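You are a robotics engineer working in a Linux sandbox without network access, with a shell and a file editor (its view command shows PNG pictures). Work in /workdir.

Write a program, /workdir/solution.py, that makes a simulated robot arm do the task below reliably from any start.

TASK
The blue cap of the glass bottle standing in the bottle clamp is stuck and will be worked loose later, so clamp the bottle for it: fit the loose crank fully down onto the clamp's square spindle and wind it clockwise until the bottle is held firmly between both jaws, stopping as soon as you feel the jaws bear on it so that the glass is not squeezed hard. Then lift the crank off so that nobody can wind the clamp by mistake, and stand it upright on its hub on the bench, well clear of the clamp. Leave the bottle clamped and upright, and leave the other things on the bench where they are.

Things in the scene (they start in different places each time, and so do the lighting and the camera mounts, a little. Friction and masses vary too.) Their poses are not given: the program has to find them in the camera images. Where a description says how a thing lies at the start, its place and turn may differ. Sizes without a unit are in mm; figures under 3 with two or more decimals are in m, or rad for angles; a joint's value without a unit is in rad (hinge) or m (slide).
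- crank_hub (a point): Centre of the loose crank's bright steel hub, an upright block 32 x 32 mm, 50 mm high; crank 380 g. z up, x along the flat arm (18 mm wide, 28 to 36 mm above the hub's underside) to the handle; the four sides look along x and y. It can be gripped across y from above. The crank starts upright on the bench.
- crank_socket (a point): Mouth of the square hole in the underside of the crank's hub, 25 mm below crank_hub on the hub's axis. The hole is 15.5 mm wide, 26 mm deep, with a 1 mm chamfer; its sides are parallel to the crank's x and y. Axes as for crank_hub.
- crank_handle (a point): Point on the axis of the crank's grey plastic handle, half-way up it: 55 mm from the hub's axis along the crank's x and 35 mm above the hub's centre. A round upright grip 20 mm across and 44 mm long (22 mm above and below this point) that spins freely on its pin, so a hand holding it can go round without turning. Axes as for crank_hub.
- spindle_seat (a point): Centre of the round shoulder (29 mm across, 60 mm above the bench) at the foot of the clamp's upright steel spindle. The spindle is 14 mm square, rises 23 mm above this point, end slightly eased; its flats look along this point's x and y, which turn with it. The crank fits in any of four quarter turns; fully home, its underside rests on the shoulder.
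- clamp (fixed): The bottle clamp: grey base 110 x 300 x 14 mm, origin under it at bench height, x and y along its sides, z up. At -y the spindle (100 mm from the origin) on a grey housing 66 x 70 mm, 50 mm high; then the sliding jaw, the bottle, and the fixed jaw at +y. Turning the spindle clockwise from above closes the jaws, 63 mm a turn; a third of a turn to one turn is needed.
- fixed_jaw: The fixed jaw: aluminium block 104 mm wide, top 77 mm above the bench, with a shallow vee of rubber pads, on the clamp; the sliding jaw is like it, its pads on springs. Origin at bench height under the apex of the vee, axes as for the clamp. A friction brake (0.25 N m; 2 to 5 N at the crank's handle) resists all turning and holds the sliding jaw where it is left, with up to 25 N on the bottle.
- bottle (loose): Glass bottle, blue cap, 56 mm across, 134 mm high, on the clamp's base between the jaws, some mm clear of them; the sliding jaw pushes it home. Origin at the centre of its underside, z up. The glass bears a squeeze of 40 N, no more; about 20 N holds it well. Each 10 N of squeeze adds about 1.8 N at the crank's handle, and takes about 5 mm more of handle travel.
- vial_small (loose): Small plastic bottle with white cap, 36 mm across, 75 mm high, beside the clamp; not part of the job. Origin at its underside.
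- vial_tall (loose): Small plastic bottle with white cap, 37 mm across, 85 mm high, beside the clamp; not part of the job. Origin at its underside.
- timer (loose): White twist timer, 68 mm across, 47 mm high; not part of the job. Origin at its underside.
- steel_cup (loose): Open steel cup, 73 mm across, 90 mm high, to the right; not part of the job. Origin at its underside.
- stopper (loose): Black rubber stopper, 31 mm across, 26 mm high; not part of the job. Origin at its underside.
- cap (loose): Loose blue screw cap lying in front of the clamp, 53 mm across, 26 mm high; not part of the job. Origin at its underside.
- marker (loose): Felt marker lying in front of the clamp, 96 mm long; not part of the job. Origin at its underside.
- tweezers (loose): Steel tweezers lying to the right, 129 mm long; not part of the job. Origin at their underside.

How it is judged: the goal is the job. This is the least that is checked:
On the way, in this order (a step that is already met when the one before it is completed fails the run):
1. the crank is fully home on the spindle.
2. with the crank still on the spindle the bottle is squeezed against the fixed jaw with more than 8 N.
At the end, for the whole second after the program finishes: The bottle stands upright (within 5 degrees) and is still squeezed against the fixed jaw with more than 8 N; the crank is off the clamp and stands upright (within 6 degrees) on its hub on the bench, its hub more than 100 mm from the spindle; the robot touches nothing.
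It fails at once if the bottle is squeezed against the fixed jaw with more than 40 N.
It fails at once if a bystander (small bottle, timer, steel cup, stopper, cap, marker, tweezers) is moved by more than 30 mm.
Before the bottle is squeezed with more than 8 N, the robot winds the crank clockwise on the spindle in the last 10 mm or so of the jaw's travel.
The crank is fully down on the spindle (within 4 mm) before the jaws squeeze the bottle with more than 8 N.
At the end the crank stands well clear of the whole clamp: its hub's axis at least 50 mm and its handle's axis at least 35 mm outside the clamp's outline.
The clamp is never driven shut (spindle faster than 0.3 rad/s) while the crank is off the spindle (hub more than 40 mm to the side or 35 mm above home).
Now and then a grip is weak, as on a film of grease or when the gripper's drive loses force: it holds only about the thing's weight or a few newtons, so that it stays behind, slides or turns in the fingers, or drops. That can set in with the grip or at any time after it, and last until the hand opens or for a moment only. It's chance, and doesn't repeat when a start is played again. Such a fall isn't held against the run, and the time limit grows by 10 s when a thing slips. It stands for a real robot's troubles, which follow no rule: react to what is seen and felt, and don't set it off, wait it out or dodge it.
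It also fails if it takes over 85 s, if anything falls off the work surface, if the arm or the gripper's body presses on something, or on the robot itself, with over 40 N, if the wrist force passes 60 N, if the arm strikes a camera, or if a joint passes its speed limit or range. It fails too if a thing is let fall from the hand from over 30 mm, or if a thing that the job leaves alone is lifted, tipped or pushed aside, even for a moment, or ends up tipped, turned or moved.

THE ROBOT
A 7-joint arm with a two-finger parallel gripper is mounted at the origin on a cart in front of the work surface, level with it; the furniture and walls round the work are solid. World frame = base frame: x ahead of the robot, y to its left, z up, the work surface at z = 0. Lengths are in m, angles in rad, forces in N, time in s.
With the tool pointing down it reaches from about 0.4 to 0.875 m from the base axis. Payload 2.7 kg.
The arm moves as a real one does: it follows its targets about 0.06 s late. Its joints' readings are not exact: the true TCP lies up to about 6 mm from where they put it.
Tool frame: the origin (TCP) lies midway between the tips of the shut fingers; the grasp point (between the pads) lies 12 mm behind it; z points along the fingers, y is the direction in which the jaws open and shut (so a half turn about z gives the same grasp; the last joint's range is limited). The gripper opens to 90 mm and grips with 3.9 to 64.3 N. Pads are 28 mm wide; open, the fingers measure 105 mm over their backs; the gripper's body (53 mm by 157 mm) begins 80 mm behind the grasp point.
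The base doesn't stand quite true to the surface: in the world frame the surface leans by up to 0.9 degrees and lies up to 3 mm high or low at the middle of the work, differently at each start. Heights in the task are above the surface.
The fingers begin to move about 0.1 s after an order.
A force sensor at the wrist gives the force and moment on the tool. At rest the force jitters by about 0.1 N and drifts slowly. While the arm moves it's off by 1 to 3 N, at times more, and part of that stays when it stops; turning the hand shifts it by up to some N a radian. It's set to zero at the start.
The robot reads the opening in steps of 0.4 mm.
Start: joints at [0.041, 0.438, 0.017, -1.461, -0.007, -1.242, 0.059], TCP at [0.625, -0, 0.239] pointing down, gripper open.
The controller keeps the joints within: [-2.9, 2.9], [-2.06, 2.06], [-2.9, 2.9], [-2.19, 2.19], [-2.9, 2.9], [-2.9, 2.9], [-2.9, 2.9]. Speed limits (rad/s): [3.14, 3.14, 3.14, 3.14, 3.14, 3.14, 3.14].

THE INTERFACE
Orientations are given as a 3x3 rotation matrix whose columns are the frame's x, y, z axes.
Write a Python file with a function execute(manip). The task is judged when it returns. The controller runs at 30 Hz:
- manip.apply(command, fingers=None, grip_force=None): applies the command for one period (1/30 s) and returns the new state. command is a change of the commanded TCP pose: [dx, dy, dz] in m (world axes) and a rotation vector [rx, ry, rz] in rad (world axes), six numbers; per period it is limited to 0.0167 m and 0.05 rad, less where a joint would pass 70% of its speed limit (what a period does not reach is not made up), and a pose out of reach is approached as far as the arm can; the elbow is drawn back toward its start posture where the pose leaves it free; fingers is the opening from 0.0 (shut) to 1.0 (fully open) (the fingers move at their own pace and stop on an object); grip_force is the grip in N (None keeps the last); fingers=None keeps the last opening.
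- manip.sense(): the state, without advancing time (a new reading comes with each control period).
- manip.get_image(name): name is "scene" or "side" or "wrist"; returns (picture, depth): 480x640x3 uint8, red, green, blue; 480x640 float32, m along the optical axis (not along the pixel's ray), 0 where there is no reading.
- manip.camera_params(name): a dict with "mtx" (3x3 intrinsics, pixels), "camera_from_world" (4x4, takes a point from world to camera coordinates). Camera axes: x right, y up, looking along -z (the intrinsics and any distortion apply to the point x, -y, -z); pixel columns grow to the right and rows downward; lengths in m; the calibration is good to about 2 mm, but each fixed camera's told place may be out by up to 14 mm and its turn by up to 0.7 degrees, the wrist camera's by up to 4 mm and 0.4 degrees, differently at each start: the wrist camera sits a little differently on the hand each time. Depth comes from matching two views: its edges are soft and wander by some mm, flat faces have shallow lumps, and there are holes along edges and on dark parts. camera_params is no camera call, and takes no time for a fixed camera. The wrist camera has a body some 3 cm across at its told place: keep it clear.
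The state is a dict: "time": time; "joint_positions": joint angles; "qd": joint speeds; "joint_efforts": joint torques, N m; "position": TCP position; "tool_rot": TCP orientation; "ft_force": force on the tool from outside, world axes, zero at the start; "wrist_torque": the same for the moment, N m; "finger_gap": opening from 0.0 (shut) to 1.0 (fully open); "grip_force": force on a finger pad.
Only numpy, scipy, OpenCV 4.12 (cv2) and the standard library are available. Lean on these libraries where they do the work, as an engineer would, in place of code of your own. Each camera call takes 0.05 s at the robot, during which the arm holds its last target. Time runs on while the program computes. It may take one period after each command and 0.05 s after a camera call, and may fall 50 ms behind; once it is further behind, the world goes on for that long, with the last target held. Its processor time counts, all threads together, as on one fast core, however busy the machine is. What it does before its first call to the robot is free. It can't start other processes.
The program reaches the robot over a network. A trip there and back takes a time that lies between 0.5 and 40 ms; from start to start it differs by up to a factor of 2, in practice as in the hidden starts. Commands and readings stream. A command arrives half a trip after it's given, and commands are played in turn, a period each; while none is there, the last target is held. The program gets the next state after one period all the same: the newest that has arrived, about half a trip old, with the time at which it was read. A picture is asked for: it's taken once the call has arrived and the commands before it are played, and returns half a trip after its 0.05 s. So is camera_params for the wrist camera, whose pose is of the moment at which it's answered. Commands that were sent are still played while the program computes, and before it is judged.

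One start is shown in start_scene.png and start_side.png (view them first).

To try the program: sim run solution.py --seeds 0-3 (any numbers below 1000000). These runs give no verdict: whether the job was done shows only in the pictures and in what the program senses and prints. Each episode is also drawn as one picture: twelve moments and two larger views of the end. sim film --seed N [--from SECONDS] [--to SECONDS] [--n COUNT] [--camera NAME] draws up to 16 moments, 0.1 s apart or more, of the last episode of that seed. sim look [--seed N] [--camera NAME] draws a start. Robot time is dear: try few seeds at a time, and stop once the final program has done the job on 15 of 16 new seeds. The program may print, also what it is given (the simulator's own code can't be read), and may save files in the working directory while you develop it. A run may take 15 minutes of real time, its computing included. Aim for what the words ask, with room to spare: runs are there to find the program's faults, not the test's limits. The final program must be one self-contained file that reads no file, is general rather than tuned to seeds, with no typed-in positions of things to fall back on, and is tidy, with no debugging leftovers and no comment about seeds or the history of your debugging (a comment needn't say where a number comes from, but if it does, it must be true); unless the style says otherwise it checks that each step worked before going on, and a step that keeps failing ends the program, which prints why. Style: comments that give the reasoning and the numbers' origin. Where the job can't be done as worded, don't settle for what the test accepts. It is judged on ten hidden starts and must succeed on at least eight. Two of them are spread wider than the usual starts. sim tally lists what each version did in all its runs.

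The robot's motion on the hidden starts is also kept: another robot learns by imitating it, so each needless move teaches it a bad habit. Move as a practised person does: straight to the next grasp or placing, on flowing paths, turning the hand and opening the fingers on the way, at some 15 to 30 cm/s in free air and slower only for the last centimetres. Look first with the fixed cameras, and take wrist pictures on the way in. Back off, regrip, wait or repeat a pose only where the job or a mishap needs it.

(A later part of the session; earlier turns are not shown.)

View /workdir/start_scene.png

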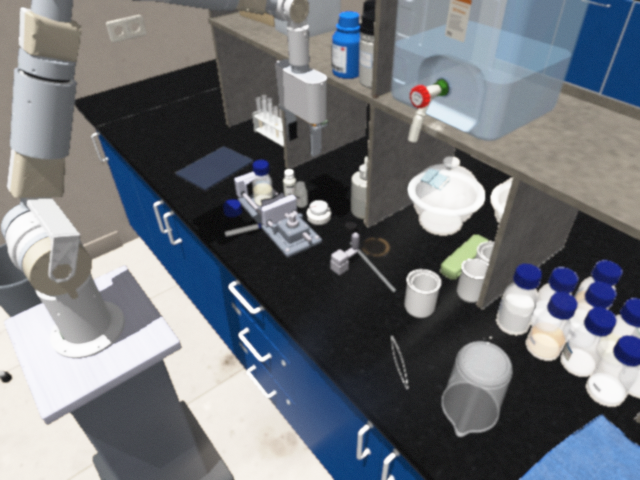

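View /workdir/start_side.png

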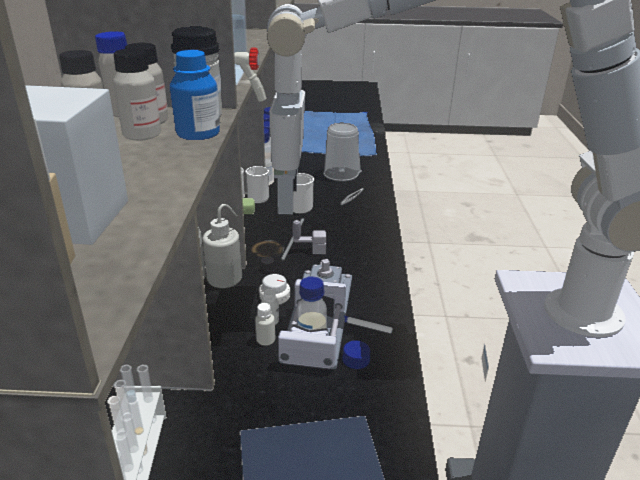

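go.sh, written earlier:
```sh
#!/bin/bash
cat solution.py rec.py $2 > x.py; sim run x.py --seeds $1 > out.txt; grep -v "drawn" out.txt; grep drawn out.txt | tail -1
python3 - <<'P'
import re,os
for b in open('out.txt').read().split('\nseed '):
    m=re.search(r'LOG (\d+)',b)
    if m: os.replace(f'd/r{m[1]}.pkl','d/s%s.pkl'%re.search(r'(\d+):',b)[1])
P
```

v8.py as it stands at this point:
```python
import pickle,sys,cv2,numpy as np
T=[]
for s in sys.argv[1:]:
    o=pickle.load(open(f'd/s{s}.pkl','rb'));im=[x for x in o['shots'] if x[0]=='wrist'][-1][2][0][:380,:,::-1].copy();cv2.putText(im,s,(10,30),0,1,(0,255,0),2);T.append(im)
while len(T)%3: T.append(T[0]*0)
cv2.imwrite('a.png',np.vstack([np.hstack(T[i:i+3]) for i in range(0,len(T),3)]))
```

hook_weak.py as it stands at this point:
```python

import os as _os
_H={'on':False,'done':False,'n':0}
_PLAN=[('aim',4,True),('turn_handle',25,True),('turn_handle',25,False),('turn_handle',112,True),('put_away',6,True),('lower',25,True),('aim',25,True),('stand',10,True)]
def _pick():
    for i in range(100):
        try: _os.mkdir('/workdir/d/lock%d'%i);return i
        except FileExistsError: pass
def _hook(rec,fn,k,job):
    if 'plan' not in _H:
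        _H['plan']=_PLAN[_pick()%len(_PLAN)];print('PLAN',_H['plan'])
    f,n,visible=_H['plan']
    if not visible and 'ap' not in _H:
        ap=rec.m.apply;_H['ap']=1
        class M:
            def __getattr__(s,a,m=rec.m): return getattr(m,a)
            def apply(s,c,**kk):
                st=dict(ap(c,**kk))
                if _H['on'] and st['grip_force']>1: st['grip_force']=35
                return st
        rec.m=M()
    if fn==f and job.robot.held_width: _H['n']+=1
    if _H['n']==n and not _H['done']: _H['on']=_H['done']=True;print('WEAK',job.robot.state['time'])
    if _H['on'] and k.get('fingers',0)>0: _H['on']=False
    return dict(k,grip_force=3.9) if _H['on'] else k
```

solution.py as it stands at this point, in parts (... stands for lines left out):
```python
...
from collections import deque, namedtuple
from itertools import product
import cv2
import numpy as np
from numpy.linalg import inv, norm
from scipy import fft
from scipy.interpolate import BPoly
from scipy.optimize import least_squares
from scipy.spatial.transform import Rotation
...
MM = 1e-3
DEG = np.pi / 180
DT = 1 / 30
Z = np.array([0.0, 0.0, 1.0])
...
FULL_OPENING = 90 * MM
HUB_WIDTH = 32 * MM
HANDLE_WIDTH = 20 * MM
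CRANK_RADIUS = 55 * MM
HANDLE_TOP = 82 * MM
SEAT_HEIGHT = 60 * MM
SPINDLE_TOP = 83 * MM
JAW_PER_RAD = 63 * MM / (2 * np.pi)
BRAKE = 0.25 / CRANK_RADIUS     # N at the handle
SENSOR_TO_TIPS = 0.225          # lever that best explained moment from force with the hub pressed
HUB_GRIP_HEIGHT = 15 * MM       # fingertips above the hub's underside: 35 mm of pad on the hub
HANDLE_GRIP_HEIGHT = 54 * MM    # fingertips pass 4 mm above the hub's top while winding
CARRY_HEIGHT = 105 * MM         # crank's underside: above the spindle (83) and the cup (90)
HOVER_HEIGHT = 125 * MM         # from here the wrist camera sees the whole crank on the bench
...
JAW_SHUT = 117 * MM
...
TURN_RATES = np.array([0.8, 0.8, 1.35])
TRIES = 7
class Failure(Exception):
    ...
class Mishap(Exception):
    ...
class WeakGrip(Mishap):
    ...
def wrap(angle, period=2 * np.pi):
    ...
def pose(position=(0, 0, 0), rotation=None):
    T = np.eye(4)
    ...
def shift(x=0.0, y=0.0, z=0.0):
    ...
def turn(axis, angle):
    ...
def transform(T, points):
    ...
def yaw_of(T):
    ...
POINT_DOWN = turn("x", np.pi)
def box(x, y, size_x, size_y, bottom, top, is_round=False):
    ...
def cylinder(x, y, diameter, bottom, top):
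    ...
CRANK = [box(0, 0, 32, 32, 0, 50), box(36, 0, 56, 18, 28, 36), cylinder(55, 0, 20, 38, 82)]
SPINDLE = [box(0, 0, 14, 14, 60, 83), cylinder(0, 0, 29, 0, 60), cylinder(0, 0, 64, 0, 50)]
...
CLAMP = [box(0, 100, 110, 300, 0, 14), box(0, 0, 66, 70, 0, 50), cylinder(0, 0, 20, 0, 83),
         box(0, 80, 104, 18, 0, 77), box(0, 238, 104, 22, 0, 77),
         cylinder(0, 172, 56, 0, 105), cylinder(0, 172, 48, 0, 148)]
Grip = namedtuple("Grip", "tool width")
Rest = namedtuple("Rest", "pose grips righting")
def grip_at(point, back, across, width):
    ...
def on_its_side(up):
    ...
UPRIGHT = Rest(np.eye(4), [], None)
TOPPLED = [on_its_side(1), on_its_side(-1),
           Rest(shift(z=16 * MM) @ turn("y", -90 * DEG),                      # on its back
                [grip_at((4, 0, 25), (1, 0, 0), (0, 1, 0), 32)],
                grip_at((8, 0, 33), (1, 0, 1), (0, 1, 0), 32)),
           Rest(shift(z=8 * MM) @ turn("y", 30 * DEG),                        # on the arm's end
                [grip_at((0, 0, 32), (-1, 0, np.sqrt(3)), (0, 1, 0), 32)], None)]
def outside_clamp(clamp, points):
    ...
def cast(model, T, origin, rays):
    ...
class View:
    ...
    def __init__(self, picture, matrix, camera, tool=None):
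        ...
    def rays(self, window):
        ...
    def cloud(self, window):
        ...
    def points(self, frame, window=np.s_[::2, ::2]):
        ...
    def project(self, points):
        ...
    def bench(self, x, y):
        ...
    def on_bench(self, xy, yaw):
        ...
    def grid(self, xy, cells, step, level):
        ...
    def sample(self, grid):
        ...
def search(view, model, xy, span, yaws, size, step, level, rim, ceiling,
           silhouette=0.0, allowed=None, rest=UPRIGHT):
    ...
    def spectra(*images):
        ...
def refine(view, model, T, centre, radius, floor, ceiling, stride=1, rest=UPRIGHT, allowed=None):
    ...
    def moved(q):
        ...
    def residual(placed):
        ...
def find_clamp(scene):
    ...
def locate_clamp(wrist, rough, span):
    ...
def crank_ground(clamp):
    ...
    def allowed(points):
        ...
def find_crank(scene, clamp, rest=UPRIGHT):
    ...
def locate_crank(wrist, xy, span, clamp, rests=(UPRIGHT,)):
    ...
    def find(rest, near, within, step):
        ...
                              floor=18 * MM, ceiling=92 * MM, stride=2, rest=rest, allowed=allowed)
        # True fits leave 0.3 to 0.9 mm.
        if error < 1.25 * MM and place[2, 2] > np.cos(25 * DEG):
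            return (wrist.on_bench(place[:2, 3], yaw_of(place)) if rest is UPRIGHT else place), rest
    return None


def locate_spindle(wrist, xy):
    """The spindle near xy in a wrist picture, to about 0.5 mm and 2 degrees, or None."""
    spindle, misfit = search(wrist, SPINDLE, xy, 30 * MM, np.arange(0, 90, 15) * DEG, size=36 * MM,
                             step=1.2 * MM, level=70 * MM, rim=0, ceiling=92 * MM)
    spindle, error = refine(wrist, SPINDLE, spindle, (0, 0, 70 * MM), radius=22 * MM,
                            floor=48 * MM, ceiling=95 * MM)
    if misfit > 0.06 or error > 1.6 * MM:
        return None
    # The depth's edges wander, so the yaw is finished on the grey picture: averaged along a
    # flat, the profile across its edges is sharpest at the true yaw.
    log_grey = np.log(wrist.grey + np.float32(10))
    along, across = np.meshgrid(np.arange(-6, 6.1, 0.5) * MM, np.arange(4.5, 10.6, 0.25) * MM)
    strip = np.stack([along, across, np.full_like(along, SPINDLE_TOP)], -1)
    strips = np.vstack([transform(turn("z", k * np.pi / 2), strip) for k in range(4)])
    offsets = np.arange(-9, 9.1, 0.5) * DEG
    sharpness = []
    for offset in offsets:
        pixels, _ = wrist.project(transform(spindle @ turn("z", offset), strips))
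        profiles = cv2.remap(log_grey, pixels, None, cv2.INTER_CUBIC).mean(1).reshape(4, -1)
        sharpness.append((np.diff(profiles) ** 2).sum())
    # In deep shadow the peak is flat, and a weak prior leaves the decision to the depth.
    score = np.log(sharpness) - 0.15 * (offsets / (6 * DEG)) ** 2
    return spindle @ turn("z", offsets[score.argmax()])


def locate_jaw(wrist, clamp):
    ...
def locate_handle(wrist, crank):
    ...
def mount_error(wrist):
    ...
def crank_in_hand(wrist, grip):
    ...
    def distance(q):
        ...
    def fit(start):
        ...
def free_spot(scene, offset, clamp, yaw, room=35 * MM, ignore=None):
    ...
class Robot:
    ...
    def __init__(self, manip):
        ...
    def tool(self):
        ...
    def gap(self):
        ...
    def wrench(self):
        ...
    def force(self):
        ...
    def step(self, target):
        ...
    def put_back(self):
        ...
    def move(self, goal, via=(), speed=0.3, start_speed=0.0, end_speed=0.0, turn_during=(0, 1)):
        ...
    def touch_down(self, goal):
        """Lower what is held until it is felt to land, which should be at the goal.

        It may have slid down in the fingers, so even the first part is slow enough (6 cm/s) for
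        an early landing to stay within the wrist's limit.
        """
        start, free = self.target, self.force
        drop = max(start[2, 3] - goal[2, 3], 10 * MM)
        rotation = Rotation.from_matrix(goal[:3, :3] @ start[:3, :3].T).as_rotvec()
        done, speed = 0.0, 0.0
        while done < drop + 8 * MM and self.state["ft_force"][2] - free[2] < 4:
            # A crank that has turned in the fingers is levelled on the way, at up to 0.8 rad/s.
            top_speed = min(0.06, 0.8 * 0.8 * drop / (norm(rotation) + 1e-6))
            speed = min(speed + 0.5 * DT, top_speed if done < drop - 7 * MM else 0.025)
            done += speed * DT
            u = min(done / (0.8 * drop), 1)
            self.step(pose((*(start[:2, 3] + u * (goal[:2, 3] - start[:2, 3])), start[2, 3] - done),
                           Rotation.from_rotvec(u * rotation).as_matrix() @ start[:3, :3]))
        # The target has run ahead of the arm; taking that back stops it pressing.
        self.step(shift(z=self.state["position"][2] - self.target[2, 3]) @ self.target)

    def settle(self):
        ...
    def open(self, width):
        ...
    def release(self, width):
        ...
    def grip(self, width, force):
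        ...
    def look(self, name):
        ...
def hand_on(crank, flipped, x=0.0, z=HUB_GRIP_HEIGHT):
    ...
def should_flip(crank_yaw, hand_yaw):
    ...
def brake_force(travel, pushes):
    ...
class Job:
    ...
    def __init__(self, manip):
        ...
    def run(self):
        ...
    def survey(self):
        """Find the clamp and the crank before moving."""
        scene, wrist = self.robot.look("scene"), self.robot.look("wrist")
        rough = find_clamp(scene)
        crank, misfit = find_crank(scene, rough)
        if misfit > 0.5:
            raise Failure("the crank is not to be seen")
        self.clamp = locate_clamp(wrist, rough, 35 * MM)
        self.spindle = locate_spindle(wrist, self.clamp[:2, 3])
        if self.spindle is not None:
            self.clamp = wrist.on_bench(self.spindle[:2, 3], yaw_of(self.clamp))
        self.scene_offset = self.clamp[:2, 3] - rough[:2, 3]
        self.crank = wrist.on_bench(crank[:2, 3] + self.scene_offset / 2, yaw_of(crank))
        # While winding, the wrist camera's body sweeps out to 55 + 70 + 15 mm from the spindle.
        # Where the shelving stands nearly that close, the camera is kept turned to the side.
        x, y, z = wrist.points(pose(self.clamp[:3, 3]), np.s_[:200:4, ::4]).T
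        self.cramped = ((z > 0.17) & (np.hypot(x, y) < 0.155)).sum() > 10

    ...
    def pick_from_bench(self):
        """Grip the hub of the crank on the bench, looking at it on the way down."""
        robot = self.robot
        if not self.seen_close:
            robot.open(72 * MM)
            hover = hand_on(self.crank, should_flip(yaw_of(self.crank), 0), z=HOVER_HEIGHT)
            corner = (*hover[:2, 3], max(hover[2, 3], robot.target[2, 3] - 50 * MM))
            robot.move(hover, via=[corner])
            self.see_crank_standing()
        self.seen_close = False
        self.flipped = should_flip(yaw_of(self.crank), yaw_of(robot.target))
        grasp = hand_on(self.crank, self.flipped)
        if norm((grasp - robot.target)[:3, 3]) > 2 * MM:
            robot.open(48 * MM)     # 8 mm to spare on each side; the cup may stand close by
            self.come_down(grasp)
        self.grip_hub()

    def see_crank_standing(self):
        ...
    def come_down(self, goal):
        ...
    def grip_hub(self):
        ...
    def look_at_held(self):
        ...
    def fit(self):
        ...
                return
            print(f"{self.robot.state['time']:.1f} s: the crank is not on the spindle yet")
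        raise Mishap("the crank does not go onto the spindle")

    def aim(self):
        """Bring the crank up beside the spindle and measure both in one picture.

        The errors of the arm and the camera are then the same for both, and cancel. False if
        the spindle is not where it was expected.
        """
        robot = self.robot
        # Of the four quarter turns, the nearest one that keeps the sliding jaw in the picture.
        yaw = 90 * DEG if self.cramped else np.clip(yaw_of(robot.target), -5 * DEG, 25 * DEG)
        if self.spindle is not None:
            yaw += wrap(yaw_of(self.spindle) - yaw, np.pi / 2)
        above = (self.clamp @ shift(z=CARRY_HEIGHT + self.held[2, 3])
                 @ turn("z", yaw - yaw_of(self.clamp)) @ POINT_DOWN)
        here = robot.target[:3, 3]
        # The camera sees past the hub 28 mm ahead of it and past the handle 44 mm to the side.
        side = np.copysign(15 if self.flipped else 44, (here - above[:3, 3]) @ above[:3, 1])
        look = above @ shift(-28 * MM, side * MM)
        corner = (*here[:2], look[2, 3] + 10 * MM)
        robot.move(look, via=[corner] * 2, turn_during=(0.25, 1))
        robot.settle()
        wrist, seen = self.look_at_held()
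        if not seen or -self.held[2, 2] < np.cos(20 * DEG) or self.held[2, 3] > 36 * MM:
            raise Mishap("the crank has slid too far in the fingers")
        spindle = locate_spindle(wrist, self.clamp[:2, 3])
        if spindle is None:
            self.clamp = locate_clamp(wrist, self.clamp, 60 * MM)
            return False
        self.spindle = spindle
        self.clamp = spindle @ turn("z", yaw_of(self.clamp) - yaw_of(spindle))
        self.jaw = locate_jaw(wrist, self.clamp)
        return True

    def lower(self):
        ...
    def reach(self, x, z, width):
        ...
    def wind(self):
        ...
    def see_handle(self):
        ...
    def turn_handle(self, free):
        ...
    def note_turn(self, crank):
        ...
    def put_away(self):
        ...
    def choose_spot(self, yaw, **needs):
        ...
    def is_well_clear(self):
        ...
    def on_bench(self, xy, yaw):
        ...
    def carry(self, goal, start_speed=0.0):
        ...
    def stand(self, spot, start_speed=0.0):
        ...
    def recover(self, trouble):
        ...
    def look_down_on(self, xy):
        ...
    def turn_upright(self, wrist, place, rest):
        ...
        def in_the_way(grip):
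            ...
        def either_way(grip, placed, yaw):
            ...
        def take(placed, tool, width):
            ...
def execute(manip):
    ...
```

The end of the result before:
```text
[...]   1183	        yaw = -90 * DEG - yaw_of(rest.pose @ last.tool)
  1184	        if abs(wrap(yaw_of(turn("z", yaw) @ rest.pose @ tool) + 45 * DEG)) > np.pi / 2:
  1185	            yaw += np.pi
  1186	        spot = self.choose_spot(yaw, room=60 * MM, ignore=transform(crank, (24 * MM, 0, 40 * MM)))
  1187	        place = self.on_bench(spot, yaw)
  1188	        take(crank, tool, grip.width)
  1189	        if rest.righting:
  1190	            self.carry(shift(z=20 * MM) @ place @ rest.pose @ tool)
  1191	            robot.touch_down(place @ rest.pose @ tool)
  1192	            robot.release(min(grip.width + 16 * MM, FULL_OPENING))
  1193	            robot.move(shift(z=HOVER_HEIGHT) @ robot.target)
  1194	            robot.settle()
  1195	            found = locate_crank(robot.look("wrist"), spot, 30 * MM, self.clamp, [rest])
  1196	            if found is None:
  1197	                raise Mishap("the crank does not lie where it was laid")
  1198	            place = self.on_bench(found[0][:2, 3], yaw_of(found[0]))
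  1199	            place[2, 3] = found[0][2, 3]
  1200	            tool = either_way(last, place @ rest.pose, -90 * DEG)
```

```bash
cd /workdir && sed -n 298,366p solution.py; echo ......; sed -n 888,950p solution.py; echo .....; sed -n '1200,$p' solution.py; cat go.sh rec.py t12.py; ls d | head -100
```

```text
    r = radius * view.focal / distance
    if not (0 < u < 640 and 0 < v < 480):
        return T, np.inf
    window = np.s_[max(int(v - r), 0):int(v + r):stride, max(int(u - r), 0):int(u + r):stride]
    rays, depth = view.rays(window), view.depth[window]
    camera_height, slope = (view.origin - T[:3, 3]) @ T[:3, 2], rays @ T[:3, 2]
    height = np.maximum(camera_height + slope * depth, floor)
    hidden = cv2.dilate(((depth > 0) & (height > ceiling)).astype(np.uint8), np.ones((3, 3)))
    use = (depth > 0) & (hidden == 0)
    if allowed is not None:
        use &= allowed(view.origin + rays * depth[..., None])
    if use.mean() < 0.3:
        return T, np.inf
    pixel = stride * distance / view.focal

    def moved(q):
        rotation = np.pad(q[3:], (6 - len(q), 0)) * 2 * pixel / radius
        return T @ pose(q[:3] * pixel, Rotation.from_rotvec(rotation).as_matrix())

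    def residual(placed):
        along = cast(model, placed @ rest.pose, view.origin, rays)
        ideal = np.maximum(camera_height + slope * along, floor)
        return cv2.GaussianBlur(((ideal - height) * use).astype(np.float32), (0, 0), 1.5)[use]

    nudges = np.eye(4 if rest is UPRIGHT else 6)
    for _ in range(6 if rest is UPRIGHT else 15):
        error = residual(T)
        jacobian = np.array([residual(moved(q)) - residual(moved(-q)) for q in nudges]).T / 2
        weight = 1 / np.hypot(1, error / (4 * MM))
        q = -np.linalg.lstsq(jacobian * weight[:, None], error * weight, rcond=None)[0]
        T = moved(np.clip(1.2 * q, -4, 4))
        if abs(q).max() < 0.15:
            break
    return T, np.abs(residual(T)).mean()


def find_clamp(scene):
    """The clamp anywhere in front of the robot, to about 2 cm."""
    clamp, misfit = search(scene, CLAMP, (0.56, 0.0), (0.17, 0.24), np.arange(-42, 43, 6) * DEG,
                           size=0.3, step=8 * MM, level=40 * MM, rim=16 * MM, ceiling=0.2)
    if misfit > 0.3:
        raise Failure("the clamp is not to be seen")
    return clamp


def locate_clamp(wrist, rough, span):
    """The clamp from as much of it as a wrist picture shows, to about 5 mm."""
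    yaws = yaw_of(rough) + np.arange(-8, 9, 2) * DEG
    return search(wrist, CLAMP, rough[:2, 3], span, yaws, size=0.28, step=5 * MM, level=40 * MM,
                  rim=10 * MM, ceiling=0.16)[0]


def crank_ground(clamp):
    """A test for the points that may belong to a crank on the bench.

    Left out are the clamp and the things of about the hub's size that stand along it: the timer
    and the vials on the far side, the loose cap on the near side.
    """

    def allowed(points):
        x, y, _ = np.moveaxis(transform(inv(clamp), points), -1, 0)
        return (outside_clamp(clamp, points) > 2 * MM) & (y < np.where(x < 0, 90 * MM, -20 * MM))

    return allowed


def find_crank(scene, clamp, rest=UPRIGHT):
    """The crank's place on the bench at the clamp's spindle end, to about 2 cm, and the misfit."""
    return search(scene, CRANK, (0.55, -0.24), (0.19, 0.34), np.arange(0, 360, 15) * DEG,
......
        free, lever = robot.wrench, SENSOR_TO_TIPS + self.held[2, 3]
        # Going down, and more so when it presses, the arm creeps away from its base.
        inwards = -0.4 * MM * (axis[:3, 3] @ axis[:3, :2]) / norm(axis[:2, 3])
        trim, give, rock, blocked = np.zeros(2), inwards.copy(), 0.0, 0.0
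        for _ in range(round(7 / DT)):
            socket = transform(inv(axis), (robot.tool @ self.held)[:3, 3])
            force, moment = (robot.wrench - free).reshape(2, 3) @ axis[:3, :3]
            push, clearance = force[2], socket[2] - SPINDLE_TOP
            firm = socket[2] < SEAT_HEIGHT + 2 * MM and push > 4
            if firm or socket[2] < SEAT_HEIGHT - 3 * MM or blocked > 2.5:
                break
            if clearance < -3.5 * MM:
                # In the socket: slide down, yielding to the spindle's flats.
                blocked += DT * (push > 6)
                speed = 40 * MM if socket[2] > SEAT_HEIGHT + 6 * MM else 12 * MM
                give += 0.8 * MM * DT * force[:2]
            elif blocked or push > 3:
                # Caught on the spindle's end. The moment tells which rim rests on it, and the
                # spindle lies that way. If that has not helped after 0.7 s, rock the yaw too.
                blocked += DT
                speed = 12 * MM
                if push > 3:
                    contact = np.array([-moment[1], moment[0]]) - lever * force[:2]
                    contact = contact / push + inv(self.held)[:2, 3]
                    give += 6 * MM * DT * contact / max(norm(contact), 6 * MM)
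                give = np.clip(give + 0.6 * MM * DT * force[:2], -5 * MM, 5 * MM)
                late = max(blocked - 0.7, 0)
                rock = 9 * DEG * min(2 * late, 1) * np.sin(4 * late)
            else:
                # Joint friction leaves the arm 1 to 3 mm off after each change of direction.
                # That dies away while it keeps moving, faster with a proportional correction
                # (an integral one hunts), so it slows but does not stop while off the axis.
                error = socket[:2] - inwards
                trim = 0.6 * trim - 0.35 * np.clip(error, -2 * MM, 2 * MM)
                off_axis = clearance < 7 * MM and norm(error) > 0.7 * MM
                speed = 8 * MM if off_axis else 18 * MM if clearance < 3 * MM else 28 * MM
                if clearance > 8 * MM:
                    free = 0.7 * free + 0.3 * robot.wrench
            # It presses with about 8 N.
            height -= DT * (speed * min(1 - push / 8, 1) if push < 8 else (8 - push) * MM)
            robot.step(axis @ shift(*(trim + give), height) @ turn("z", rock) @ inv(self.held))
        if not firm:
            # The crank may have slid in the fingers, so that the hand's height says nothing.
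            if not self.look_at_held()[1]:
                return False
            socket = transform(inv(axis), (robot.tool @ self.held)[:3, 3])
        self.crank = axis @ shift(z=SEAT_HEIGHT) @ turn("z", rock)
        return socket[2] < SEAT_HEIGHT + 2.5 * MM and norm(socket[:2]) < 6 * MM

    # ---- winding

    def reach(self, x, z, width):
        """Bring the open fingers to the hub or the handle of the crank on the spindle."""
        robot = self.robot
        self.flipped = should_flip(yaw_of(self.crank), yaw_of(robot.target))
        goal = hand_on(self.crank, self.flipped, x, z)
        _, across, height = transform(inv(self.crank), robot.target[:3, 3])
        robot.open(width)
        if norm((goal - robot.target)[:3, 3]) < 20 * MM:
            # Only the grip is to be renewed. Round the handle the hand may keep any yaw.
            robot.move(pose(goal[:3, 3], (robot.target if x else goal)[:3, :3]))
            return
        if abs(across) < 10 * MM and abs(wrap(yaw_of(goal) - yaw_of(robot.target))) < 20 * DEG:
.....
            tool = either_way(last, place @ rest.pose, -90 * DEG)
            take(place @ rest.pose, tool, last.width)
        self.carry(shift(z=20 * MM) @ place @ tool)
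        robot.touch_down(place @ tool)
        robot.release(min(last.width + 16 * MM, FULL_OPENING))
        self.crank = place
        clear = transform(robot.target, (0, 0, -0.12))
        robot.move(hand_on(place, should_flip(yaw_of(place), 0), z=HOVER_HEIGHT + 10 * MM),
                   via=[clear] * 2, turn_during=(0.35, 1))
        self.see_crank_standing()


def execute(manip):
    try:
        Job(manip).run()
    except Failure as failure:
        print("Stopped:", failure)
#!/bin/bash
cat solution.py rec.py $2 > x.py; sim run x.py --seeds $1 > out.txt; grep -v "drawn" out.txt; grep drawn out.txt | tail -1
python3 - <<'P'
import re,os
for b in open('out.txt').read().split('\nseed '):
    m=re.search(r'LOG (\d+)',b)
    if m: os.replace(f'd/r{m[1]}.pkl','d/s%s.pkl'%re.search(r'(\d+):',b)[1])
P

import pickle as _pk, sys as _sys, time as _time
_execute=execute
class _Rec:
    def __init__(s,m): s.m=m;s.log=[];s.shots=[];s.par={}
    def who(s):
        f=_sys._getframe(2)
        while f and not isinstance(f.f_locals.get('self'),Job): f=f.f_back
        return f
    def apply(s,c,**k):
        f=s.who();j=f.f_locals['self'] if f else None
        if '_hook' in globals(): k=_hook(s,f.f_code.co_name,k,j)
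        st=s.m.apply(c,**k);s.log.append((f.f_code.co_name,j.robot.target.copy(),st,{n:f.f_locals[n] for n in('push','actual','angle','rise') if n in f.f_locals and np.isscalar(f.f_locals[n])}));return st
    def sense(s): return s.m.sense()
    def get_image(s,n):
        r=s.m.get_image(n);f=s.who();s.shots.append([n,f.f_code.co_name,r,s.m.sense()]);s.job=f.f_locals['self'];return r
    def camera_params(s,n):
        r=s.m.camera_params(n);s.par[n]=r;return r
def execute(manip):
    r=_Rec(manip)
    try: _execute(r)
    finally:
        n=_time.time_ns()//1000%10**10;print('LOG',n)
        _pk.dump(dict(log=r.log,shots=r.shots,par=r.par,mount=r.job.robot.mount,job={k:v for k,v in r.job.__dict__.items() if isinstance(v,(np.ndarray,float,bool,np.bool_))}),open('/workdir/d/r%d.pkl'%n,'wb'))
from solution import *
import solution,pickle,glob,time
np.set_printoptions(suppress=True,linewidth=150)
L=pickle.load(open('d/s1001.pkl','rb'))['log']
for l in L:
    if 16.85<l[2]['time']<17.5: print(l[0],round(l[2]['time'],2),round(l[2]['finger_gap']*90,1),l[2]['ft_force'].round(1),(l[2]['position'][2]*1000).round(1),((l[2]['position']-l[1][:3,3])*1000).round(1))
for f in sorted(glob.glob('d/s*.pkl')):
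    o=pickle.load(open(f,'rb'));p=o['par']['scene'];sc=View(o['shots'][0][2],p['mtx'],inv(p['camera_from_world'])@POINT_DOWN);true=o['job']['clamp']
    r=find_clamp(sc);k,m=find_crank(sc,r)
    def W(sh):
        st=sh[3];tool=pose(st['position'],st['tool_rot']);return View(sh[2],o['par']['wrist']['mtx'],tool@o['mount'],tool)
    c=locate_crank(W(o['shots'][2]),k[:2,3],.045,true)
    v=W(o['shots'][1]);sp,mm=search(v, SPINDLE, r[:2,3], 45 * MM, np.arange(0, 90, 15) * DEG, size=36 * MM,step=1.2 * MM, level=70 * MM, rim=0, ceiling=92 * MM)
    print(f[3:-4],((true-r)[:2,3]*1000).round(),round((yaw_of(true)-yaw_of(r))/DEG),'crank',c and ((c[0]-k)[:2,3]*1000).round(),'m %.2f'%m,'sp0 %.3f'%mm,((true-sp)[:2,3]*1000).round())
c0.pkl
c1.pkl
c179692154072.pkl
c180385566024.pkl
c183398729753.pkl
c183517308563.pkl
c189667097960.pkl
c192210784513.pkl
c196362383566.pkl
c197451016509.pkl
c2.pkl
c201961065528.pkl
c208993682111.pkl
c209457014215.pkl
c209657197305.pkl
c215723751437.pkl
c219321058873.pkl
c220297570847.pkl
c222816793369.pkl
c227248540217.pkl
c229960934351.pkl
c231191798149.pkl
c235906991967.pkl
c239141085053.pkl
c241776366889.pkl
c243106766911.pkl
c247011072418.pkl
c3.pkl
c4.pkl
c5.pkl
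e471782751294.pkl
e474798454397.pkl
e478044165729.pkl
e478635152533.pkl
e509666108050.pkl
e511741294424.pkl
e521399677849.pkl
e528408625871.pkl
lock0
lock1
lock2
lock3
lock4
lock5
lock6
lock7
s0.pkl
s1.pkl
s10.pkl
s1001.pkl
s1004.pkl
s1006.pkl
s1011.pkl
s1012.pkl
s1015.pkl
s11.pkl
s12.pkl
s13.pkl
s14.pkl
s15.pkl
s16.pkl
s17.pkl
s18.pkl
s19.pkl
s2.pkl
s20.pkl
s21.pkl
s22.pkl
s23.pkl
s24.pkl
s25.pkl
s26.pkl
s27.pkl
s28.pkl
s29.pkl
s3.pkl
s30.pkl
s31.pkl
s32.pkl
s33.pkl
s34.pkl
s35.pkl
s36.pkl
s37.pkl
s38.pkl
s4.pkl
s5.pkl
s6.pkl
s7.pkl
s8.pkl
s9.pkl
```

```bash
cd /workdir && cp solution.py prev.py && python3 t12.py 2>&1 | tail -70
```

```text
stand 16.88 31.9 [-0.1 -0.2 -4. ] 19.8 [ 0.3 -0.4  2.8]
stand 16.92 31.9 [-0.2 -0.2 -4.8] 17.9 [ 0.2 -0.3  1.8]
stand 16.95 31.9 [-0.3 -0.2 -4.3] 16.5 [-0.1 -0.2  1.3]
stand 16.98 31.9 [-0.4 -0.4 -3.8] 15.5 [-0.2 -0.2  1.1]
stand 17.02 31.9 [-0.5 -0.3 -3.4] 14.8 [-0.1 -0.2  1.2]
stand 17.05 31.9 [-0.2 -0.2 -3.4] 14.1 [ 0.1 -0.2  1.4]
stand 17.08 31.9 [ 0.1 -0.1 -3.3] 13.5 [ 0.3 -0.3  1.5]
stand 17.12 31.9 [-2.7  2.9 16.3] 12.9 [ 0.5 -0.2  1.8]
stand 17.15 31.9 [-3.7  3.8 31.9] 12.8 [ 0.5 -0.2  2.5]
stand 17.18 31.9 [-3.7  3.6 30.8] 12.8 [ 0.5 -0.2 -0.1]
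stand 17.22 31.9 [-3.2  3.2 26.6] 12.8 [ 0.5 -0.3 -0. ]
stand 17.25 31.9 [-3.   3.1 26.4] 12.8 [ 0.5 -0.3 -0.1]
stand 17.28 32.7 [-0.8  0.  -0.1] 12.5 [ 0.3 -0.2 -0.4]
stand 17.32 35.4 [ 0.3 -0.6  1.2] 12.7 [ 0.5 -0.3 -0.2]
stand 17.35 38.5 [-2.4 -0.1 -1.1] 12.5 [ 0.1 -0.2 -0.4]
stand 17.38 42.0 [ 1.4 -0.   0.6] 12.6 [ 0.5 -0.1 -0.3]
stand 17.42 45.9 [-0.7 -0.7 -0.4] 12.5 [ 0.3 -0.  -0.9]
stand 17.45 49.8 [-0.1 -0.2 -0.2] 12.6 [ 0.4 -0.  -2.6]
stand 17.48 54.0 [ 0.3 -0.6 -1.1] 13.0 [-0.3  0.2 -4.9]
0 [ 1. 16.] -2 crank [ 5. 12.] m 0.12 sp0 0.024 [ 1. -2.]
1 [-13. -13.] 4 crank [-12.   6.] m 0.15 sp0 0.015 [-0. -1.]
10 [-3.  1.] 0 crank [-9. -2.] m 0.14 sp0 0.241 [-14.   8.]
1001 [ 5. -6.] -4 crank [ 4. -8.] m 0.17 sp0 0.012 [1. 0.]
1004 [-27. -23.] -2 crank [-12.  -6.] m 0.16 sp0 0.019 [1. 2.]
1006 [-6.  6.] 0 crank [-1. -1.] m 0.17 sp0 0.033 [-4. -4.]
1011 [ 70. -70.] 20 crank [-4. -7.] m 0.16 sp0 0.012 [ 70. -76.]
1012 [11.  6.] -2 crank [17. 14.] m 0.23 sp0 0.018 [-0.  0.]
1015 [-5. -2.] -4 crank [4. 7.] m 0.20 sp0 0.015 [ 1. -1.]
11 [7. 1.] -2 crank [5. 2.] m 0.23 sp0 0.012 [ 1. -0.]
12 [-10.  10.] -4 crank [-13.   5.] m 0.14 sp0 0.020 [-3. -1.]
13 [ 8. 13.] 4 crank [-3.  6.] m 0.16 sp0 0.012 [ 0. -1.]
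14 [  2. -10.] 4 crank [  1. -16.] m 0.16 sp0 0.014 [-1. -1.]
15 [-13.  11.] 2 crank [-4. 15.] m 0.23 sp0 0.050 [-15.  -2.]
16 [-7.  4.] 2 crank [-5. -4.] m 0.22 sp0 0.017 [-0. -2.]
17 [ -5. -10.] -4 crank [-5. -1.] m 0.17 sp0 0.015 [-0. -2.]
18 [-21.  11.] 0 crank [-11.  12.] m 0.17 sp0 0.018 [-1. -1.]
19 [11. -5.] -4 crank [10. -1.] m 0.20 sp0 0.014 [-1.  1.]
2 [  0. -17.] -2 crank [ -3. -11.] m 0.12 sp0 0.015 [ 0. -0.]
20 [-0. 23.] -2 crank [-3. 16.] m 0.17 sp0 0.170 [  2. -17.]
21 [-1.  4.] 0 crank [-1.  8.] m 0.15 sp0 0.013 [ 1. -1.]
22 [5. 9.] -2 crank [8. 9.] m 0.23 sp0 0.015 [ 0. -1.]
23 [5. 8.] -2 crank [ 0. 11.] m 0.21 sp0 0.016 [ 1. -2.]
24 [ 7. -8.] 2 crank [-2. -5.] m 0.15 sp0 0.016 [1. 1.]
25 [-13.  13.] -4 crank [-5. 16.] m 0.17 sp0 0.014 [-0. -1.]
26 [  7. -10.] -6 crank [14. -1.] m 0.16 sp0 0.011 [ 2. -1.]
27 [-6. -7.] 0 crank [-10.  -4.] m 0.12 sp0 0.023 [-4.  0.]
28 [  6. -17.] -2 crank [ -2. -11.] m 0.11 sp0 0.012 [0. 2.]
29 [-22.   9.] 0 crank [-15.  14.] m 0.15 sp0 0.014 [ 1. -0.]
3 [-0. -2.] -2 crank [-7.  2.] m 0.20 sp0 0.063 [-17.  -3.]
30 [-13.   4.] 2 crank [-11.   8.] m 0.24 sp0 0.018 [ 0. -1.]
31 [16.  2.] 2 crank [4. 3.] m 0.11 sp0 0.013 [2. 0.]
32 [ 8. -4.] -2 crank [6. 6.] m 0.18 sp0 0.013 [ 1. -2.]
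33 [-5. 15.] -2 crank [ 1. 24.] m 0.19 sp0 0.015 [ 1. -2.]
34 [-3.  8.] 0 crank [-0.  0.] m 0.22 sp0 0.020 [0. 1.]
35 [-3. 28.] 2 crank [-3. 24.] m 0.15 sp0 0.011 [ 1. -2.]
36 [ 0. -6.] 2 crank [-3.  1.] m 0.14 sp0 0.015 [ 1. -1.]
37 [-15.  14.] 0 crank [-21.   6.] m 0.19 sp0 0.019 [ 0. -1.]
38 [ 2. 15.] -2 crank [ 5. 17.] m 0.17 sp0 0.017 [ 0. -3.]
4 [16. -2.] -2 crank [6. 4.] m 0.27 sp0 0.029 [-8. -3.]
5 [0. 1.] -2 crank [-5.  1.] m 0.17 sp0 0.015 [ 3. -1.]
6 [-11. -14.] -2 crank [-7.  2.] m 0.28 sp0 0.021 [3. 2.]
7 [-3. 11.] 0 crank [5. 0.] m 0.17 sp0 0.015 [1. 0.]
8 [-6.  8.] 2 crank [-16.  16.] m 0.12 sp0 0.020 [0. 1.]
9 [-1. -5.] 2 crank [4. 4.] m 0.18 sp0 0.015 [2. 1.]
```

```bash
cd /workdir && python3 - <<'P'
s=open('solution.py').read()
def rep(a,b):
    global s
    assert s.count(a)==1,(a,s.count(a))
    s=s.replace(a,b)
a=s.index('def locate_clamp');b=s.index('def crank_ground')
s=s[:a]+s[b:]
rep('np.arange(-42, 43, 6) * DEG','np.arange(-44, 45, 4) * DEG')
rep('''def locate_spindle(wrist, xy):
    """The spindle near xy in a wrist picture, to about 0.5 mm and 2 degrees, or None."""
    spindle, misfit = search(wrist, SPINDLE, xy, 30 * MM, np.arange(0, 90, 15) * DEG, size=36 * MM,
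''','''def locate_spindle(wrist, xy, span):
    """The spindle near xy in a wrist picture, to about 0.5 mm and 2 degrees, or None."""
    spindle, misfit = search(wrist, SPINDLE, xy, span, np.arange(0, 90, 15) * DEG, size=36 * MM,
''')
rep('''        self.clamp = locate_clamp(wrist, rough, 35 * MM)
        self.spindle = locate_spindle(wrist, self.clamp[:2, 3])
        if self.spindle is not None:
            self.clamp = wrist.on_bench(self.spindle[:2, 3], yaw_of(self.clamp))
        self.scene_offset = self.clamp[:2, 3] - rough[:2, 3]
        self.crank = wrist.on_bench(crank[:2, 3] + self.scene_offset / 2, yaw_of(crank))
''','''        # From the start pose a finger may hide the spindle; it is then first seen when aiming.
        self.spindle = locate_spindle(wrist, rough[:2, 3], 45 * MM)
        best = rough if self.spindle is None else self.spindle
        self.clamp = wrist.on_bench(best[:2, 3], yaw_of(rough))
        # About half of the difference is the scene camera's error, the rest the coarse search's.
        self.scene_offset = (best - rough)[:2, 3] / 2
        self.crank = wrist.on_bench(crank[:2, 3] + self.scene_offset, yaw_of(crank))
''')
rep('''            robot.move(hover, via=[corner])
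            self.see_crank_standing()
''','''            robot.move(hover, via=[corner])
            expected = self.crank
            self.see_crank_standing()
            self.scene_offset += (self.crank - expected)[:2, 3]
''')
rep('''        spindle = locate_spindle(wrist, self.clamp[:2, 3])
        if spindle is None:
            self.clamp = locate_clamp(wrist, self.clamp, 60 * MM)
            return False
        self.spindle = spindle
        self.clamp = spindle @ turn("z", yaw_of(self.clamp) - yaw_of(spindle))
        self.jaw = locate_jaw(wrist, self.clamp)
        return True
''','''        self.spindle = locate_spindle(wrist, self.clamp[:2, 3], 45 * MM)
        if self.spindle is None:
            # The crank or a finger hides it, so look from further back.
            robot.move(look @ shift(-35 * MM, 0, -40 * MM))
            robot.settle()
            self.spindle = locate_spindle(robot.look("wrist"), self.clamp[:2, 3], 70 * MM)
            if self.spindle is None:
                raise Mishap("the spindle is not to be seen")
            wrist = None
        self.clamp = self.spindle @ turn("z", yaw_of(self.clamp) - yaw_of(self.spindle))
        if wrist is None:
            return False
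        self.jaw = locate_jaw(wrist, self.clamp)
        return True
''')
open('solution.py','w').write(s)
P
cat > t13.py <<'P'
from solution import *
import pickle,glob,time
np.set_printoptions(suppress=True,linewidth=150)
for f in sorted(glob.glob('d/s*.pkl')):
    o=pickle.load(open(f,'rb'));p=o['par']['scene'];sc=View(o['shots'][0][2],p['mtx'],inv(p['camera_from_world'])@POINT_DOWN);true=o['job']['clamp']
    t=time.process_time();r=find_clamp(sc);t0=time.process_time()-t
    def W(sh):
        st=sh[3];tool=pose(st['position'],st['tool_rot']);return View(sh[2],o['par']['wrist']['mtx'],tool@o['mount'],tool)
    t=time.process_time();s0=locate_spindle(W(o['shots'][1]),r[:2,3],.045);t1=time.process_time()-t
    c=r if s0 is None else s0
    sh=[x for x in o['shots'] if x[1]=='look_at_held'][0];w=W(sh)
    s1=locate_spindle(w,c[:2,3],.045)
    e=lambda a:None if a is None else ((true-a)[:2,3]*1000).round(1)
    j=None
    if s1 is not None:
        j=[locate_jaw(w,s1@turn('z',y-yaw_of(s1))) for y in (yaw_of(r),yaw_of(true))];j=[x and round(x*1000,1) for x in j]
    print(f[3:-4],e(r),round((yaw_of(true)-yaw_of(r))/DEG),e(s0),e(s1),j,'%.2f %.2f'%(t0,t1))
P
python3 t13.py
```

```text
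Traceback (most recent call last):
  File "/workdir/t13.py", line 11, in <module>
    sh=[x for x in o['shots'] if x[1]=='look_at_held'][0];w=W(sh)
       ~~~~~~~~~~~~~~~~~~~~~~~~~~~~~~~~~~~~~~~~~~~~~~~^^^
IndexError: list index out of range
```

```bash
cd /workdir && sed -i "s/if x\[1\]=='look_at_held'\]\[0\]/if x[1] in('look_at_held','aim','fit')][0]/" t13.py && python3 -c "
import pickle
for s in (0,5,1001):print([x[1] for x in pickle.load(open(f'd/s{s}.pkl','rb'))['shots']])"; python3 t13.py
```

```text
['survey', 'survey', 'pick_from_bench', 'carry_to_spindle', 'wind', 'wind', 'put_away', 'put_away', 'put_away', 'put_away']
['survey', 'survey', 'pick_from_bench', 'look_at_held', 'wind', 'wind', 'put_away', 'look_at_held', 'stand']
['survey', 'survey', 'see_crank_standing', 'look_at_held', 'wind', 'see_handle', 'choose_spot', 'look_at_held', 'see_crank_standing']
Traceback (most recent call last):
  File "/workdir/t13.py", line 11, in <module>
    sh=[x for x in o['shots'] if x[1] in('look_at_held','aim','fit')][0];w=W(sh)
       ~~~~~~~~~~~~~~~~~~~~~~~~~~~~~~~~~~~~~~~~~~~~~~~~~~~~~~~~~~~~~~^^^
IndexError: list index out of range
```

```bash
cd /workdir && sed -i "s/'aim','fit'/'carry_to_spindle'/" t13.py && python3 t13.py
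```

```text
0 [ 0.8 15.7] 0 [ 1.4 -0.3] [-0.  0.] [np.float64(78.2), np.float64(78.2)] 0.12 0.10
1 [-13.4  -5.4] 2 [ 0.8 -1.5] [-0.  0.] [np.float64(80.0), np.float64(80.0)] 0.10 0.09
10 [-2.8  1.3] 0 None [-0.  -0.1] [np.float64(72.9), np.float64(72.9)] 0.22 0.02
1001 [ 5. -6.] -4 [ 1.9 -0.8] [0.2 0.2] [np.float64(65.3), np.float64(65.4)] 0.27 0.06
1004 [-18.6 -23.5] 0 [1.3 0.3] [-0.1  0.6] [np.float64(77.2), np.float64(77.2)] 0.23 0.04
1006 [-5.9  6.4] 2 [ 3.3 -0.3] [-0.  -0.3] [np.float64(73.1), np.float64(73.1)] 0.32 0.11
1011 [ 70. -70.] 20 [ 70.7 -75.2] [ 70.  -74.8] [np.float64(65.6), np.float64(65.6)] 0.30 0.07
1012 [10.6  6.4] -2 [0.5 0.2] [-0.   0.5] [np.float64(75.3), np.float64(75.3)] 0.24 0.08
1015 [-4.8 -1.8] -4 [ 1.  -0.8] [-0.  -0.1] [np.float64(77.3), np.float64(77.2)] 0.26 0.07
11 [6.6 1.2] -2 [1.4 0.5] [0. 0.] [np.float64(66.3), np.float64(66.3)] 0.27 0.10
12 [-2.4  9.5] -2 [ 1.4 -1.6] [-0.  -0.1] [np.float64(71.8), np.float64(71.8)] 0.21 0.11
13 [-0.3 13.1] 0 [ 0.7 -0.5] [0.2 0.6] [np.float64(64.8), np.float64(64.8)] 0.26 0.11
14 [ 1.9 -1.5] 2 [ 0.6 -0.7] [-0.  0.] [np.float64(79.0), np.float64(79.0)] 0.27 0.10
Traceback (most recent call last):
  File "/workdir/t13.py", line 11, in <module>
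    sh=[x for x in o['shots'] if x[1] in('look_at_held','carry_to_spindle')][0];w=W(sh)
       ~~~~~~~~~~~~~~~~~~~~~~~~~~~~~~~~~~~~~~~~~~~~~~~~~~~~~~~~~~~~~~~~~~~~~^^^
IndexError: list index out of range
```

```bash
cd /workdir && python3 - <<'P'
s=open('solution.py').read()
def rep(a,b):
    global s
    assert s.count(a)==1,(a,s.count(a))
    s=s.replace(a,b)
a=s.index('        self.spindle = locate_spindle(wrist, self.clamp[:2, 3], 45 * MM)');b=s.index('    def lower')
s=s[:a]+'''        spindle = locate_spindle(wrist, self.clamp[:2, 3], 45 * MM)
        in_view = spindle is not None
        if not in_view:
            # The crank or a finger hides it; from further back and higher up they do not.
            robot.move(look @ shift(-35 * MM, 0, -30 * MM))
            robot.settle()
            spindle = locate_spindle(robot.look("wrist"), self.clamp[:2, 3], 70 * MM)
        if spindle is not None:
            self.spindle = spindle
            self.clamp = spindle @ turn("z", yaw_of(self.clamp) - yaw_of(spindle))
            self.jaw = locate_jaw(wrist, self.clamp)
        return in_view

'''+s[b:]
rep('''        The errors of the arm and the camera are then the same for both, and cancel. False if
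        the spindle is not where it was expected.
''','''        The errors of the arm and the camera are then the same for both, and cancel. False if
        that picture does not show the spindle, so that it has to be aimed at again.
''')
rep('''            speed = min(speed + 0.5 * DT, top_speed if done < drop - 7 * MM else 0.025)
''','''            # The bench is stiff: at 25 mm/s the force reaches 30 N before the arm stops.
            slow = max(0.011, np.sqrt(2 * 0.3 * max(drop - 2 * MM - done, 0)))
            speed = min(speed + 0.5 * DT, top_speed, slow)
''')
rep('''        # The target has run ahead of the arm; taking that back stops it pressing.
        self.step(shift(z=self.state["position"][2] - self.target[2, 3]) @ self.target)
''','''        # The target has run ahead of the arm; taking that back eases the pressure.
        self.step(shift(z=self.state["position"][2] - self.target[2, 3]) @ self.target)
''')
open('solution.py','w').write(s)
P
cat > hook_aim.py <<'P'

import os as _os
_sv=Job.survey
def _survey(self):
    _sv(self)
    k=0
    while True:
        try: _os.mkdir('/workdir/d/lock%d'%k);break
        except FileExistsError: k+=1
    a=k*np.pi/3
    self.clamp=shift(.028*np.cos(a),.028*np.sin(a))@self.clamp; self.spindle=None
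    print('offset dir',k*60)
Job.survey=_survey
P
rmdir d/lock*; ./go.sh 1100-1105 hook_aim.py; ./go.sh 1006,1011,1012
cat > t14.py <<'P'
import pickle,sys,numpy as np
for s in sys.argv[1:]:
    L=pickle.load(open(f'd/s{s}.pkl','rb'))['log'];m={}
    for l in L: m[l[0]]=max(m.get(l[0],0),round(float(np.linalg.norm(l[2]['ft_force']))))
    print(s,round(L[-1][2]['time'],1),m)
P
python3 t14.py 1100 1101 1102 1103 1104 1105 1006 1011 1012
```

```text
seed 1100: ran (21.47 s, 0.17 s of it while the program computed)
  peaks (forces smoothed over 0.04 s; joint_speed as a share of its limit): {'wrist_N': 9.83, 'joint_speed': 0.51}
  printed:
    offset dir 120
    7.0 s: the crank is not on the spindle yet
    The bottle is clamped and the crank stands clear of the clamp.
    LOG 2599113879
seed 1101: ran (19.12 s, 0.12 s of it while the program computed)
  peaks (forces smoothed over 0.04 s; joint_speed as a share of its limit): {'wrist_N': 13.34, 'joint_speed': 0.31}
  printed:
    offset dir 180
    The bottle is clamped and the crank stands clear of the clamp.
    LOG 2579621595
seed 1102: ran (21.46 s, 0.17 s of it while the program computed)
  peaks (forces smoothed over 0.04 s; joint_speed as a share of its limit): {'wrist_N': 12.62, 'joint_speed': 0.4}
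  printed:
    offset dir 60
    5.5 s: the crank is not on the spindle yet
    The bottle is clamped and the crank stands clear of the clamp.
    LOG 2591902591
seed 1103: ran (24.6 s, 0.2 s of it while the program computed)
  peaks (forces smoothed over 0.04 s; joint_speed as a share of its limit): {'wrist_N': 20.51, 'joint_speed': 0.42}
  printed:
    offset dir 0
    9.0 s: the crank is not on the spindle yet
    The bottle is clamped and the crank stands clear of the clamp.
    LOG 2589604301
seed 1104: ran (18.4 s, 0.18 s of it while the program computed)
  peaks (forces smoothed over 0.04 s; joint_speed as a share of its limit): {'wrist_N': 10.24, 'joint_speed': 0.44}
  printed:
    offset dir 240
    The bottle is clamped and the crank stands clear of the clamp.
    LOG 2687419576
seed 1105: ran (19.01 s, 0.19 s of it while the program computed)
  peaks (forces smoothed over 0.04 s; joint_speed as a share of its limit): {'wrist_N': 14.5, 'joint_speed': 0.22}
  printed:
    offset dir 300
    The bottle is clamped and the crank stands clear of the clamp.
    LOG 2710988246
6 run
seed 1105 drawn, picture: /workdir/pics/film_119_1105.png
seed 1006: ran (19.77 s, 0.2 s of it while the program computed)
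  peaks (forces smoothed over 0.04 s; joint_speed as a share of its limit): {'wrist_N': 12.84, 'joint_speed': 0.51}
  printed:
    The bottle is clamped and the crank stands clear of the clamp.
    LOG 2871136671
seed 1011: ran (19.4 s, 0.18 s of it while the program computed)
  peaks (forces smoothed over 0.04 s; joint_speed as a share of its limit): {'wrist_N': 20.69, 'joint_speed': 0.24}
  printed:
    The bottle is clamped and the crank stands clear of the clamp.
    LOG 2873191562
seed 1012: ran (19.94 s, 0.18 s of it while the program computed)
  peaks (forces smoothed over 0.04 s; joint_speed as a share of its limit): {'wrist_N': 14.55, 'joint_speed': 0.26}
  printed:
    The bottle is clamped and the crank stands clear of the clamp.
    LOG 2872428917
3 run
seed 1012 drawn, picture: /workdir/pics/film_122_1012.png
1100 20.1 {'pick_from_bench': 2, 'come_down': 2, 'grip_hub': 9, 'aim': 6, 'lower': 5, 'fit': 6, 'reach': 2, 'wind': 0, 'turn_handle': 10, 'see_handle': 9, 'put_away': 10, 'carry': 5, 'stand': 6}
1101 17.7 {'pick_from_bench': 1, 'come_down': 1, 'grip_hub': 7, 'aim': 6, 'lower': 5, 'fit': 7, 'reach': 2, 'wind': 1, 'turn_handle': 16, 'see_handle': 9, 'put_away': 8, 'carry': 5, 'stand': 5}
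1102 20.1 {'pick_from_bench': 2, 'come_down': 2, 'grip_hub': 10, 'aim': 6, 'lower': 7, 'fit': 9, 'reach': 2, 'wind': 1, 'turn_handle': 12, 'see_handle': 10, 'put_away': 14, 'carry': 5, 'stand': 5}
1103 23.2 {'pick_from_bench': 1, 'come_down': 2, 'grip_hub': 11, 'aim': 16, 'lower': 22, 'fit': 8, 'reach': 2, 'wind': 1, 'turn_handle': 11, 'see_handle': 10, 'put_away': 13, 'carry': 5, 'stand': 12}
1104 17.0 {'pick_from_bench': 2, 'come_down': 2, 'grip_hub': 4, 'aim': 6, 'lower': 5, 'fit': 10, 'reach': 1, 'wind': 0, 'turn_handle': 11, 'see_handle': 8, 'put_away': 9, 'carry': 5, 'stand': 4}
1105 17.6 {'pick_from_bench': 2, 'come_down': 1, 'grip_hub': 6, 'aim': 6, 'lower': 8, 'fit': 9, 'reach': 2, 'wind': 2, 'turn_handle': 16, 'see_handle': 10, 'put_away': 12, 'carry': 5, 'stand': 13}
1006 18.3 {'pick_from_bench': 2, 'come_down': 2, 'grip_hub': 10, 'aim': 5, 'lower': 8, 'fit': 13, 'reach': 2, 'wind': 1, 'turn_handle': 14, 'see_handle': 10, 'put_away': 12, 'carry': 5, 'stand': 8}
1011 18.0 {'pick_from_bench': 2, 'come_down': 2, 'grip_hub': 17, 'aim': 17, 'lower': 8, 'fit': 9, 'reach': 2, 'wind': 1, 'turn_handle': 22, 'see_handle': 8, 'put_away': 8, 'carry': 5, 'stand': 4}
1012 18.5 {'pick_from_bench': 2, 'come_down': 1, 'grip_hub': 13, 'aim': 10, 'lower': 7, 'fit': 8, 'reach': 2, 'wind': 2, 'turn_handle': 16, 'see_handle': 9, 'put_away': 11, 'carry': 5, 'stand': 8}
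```

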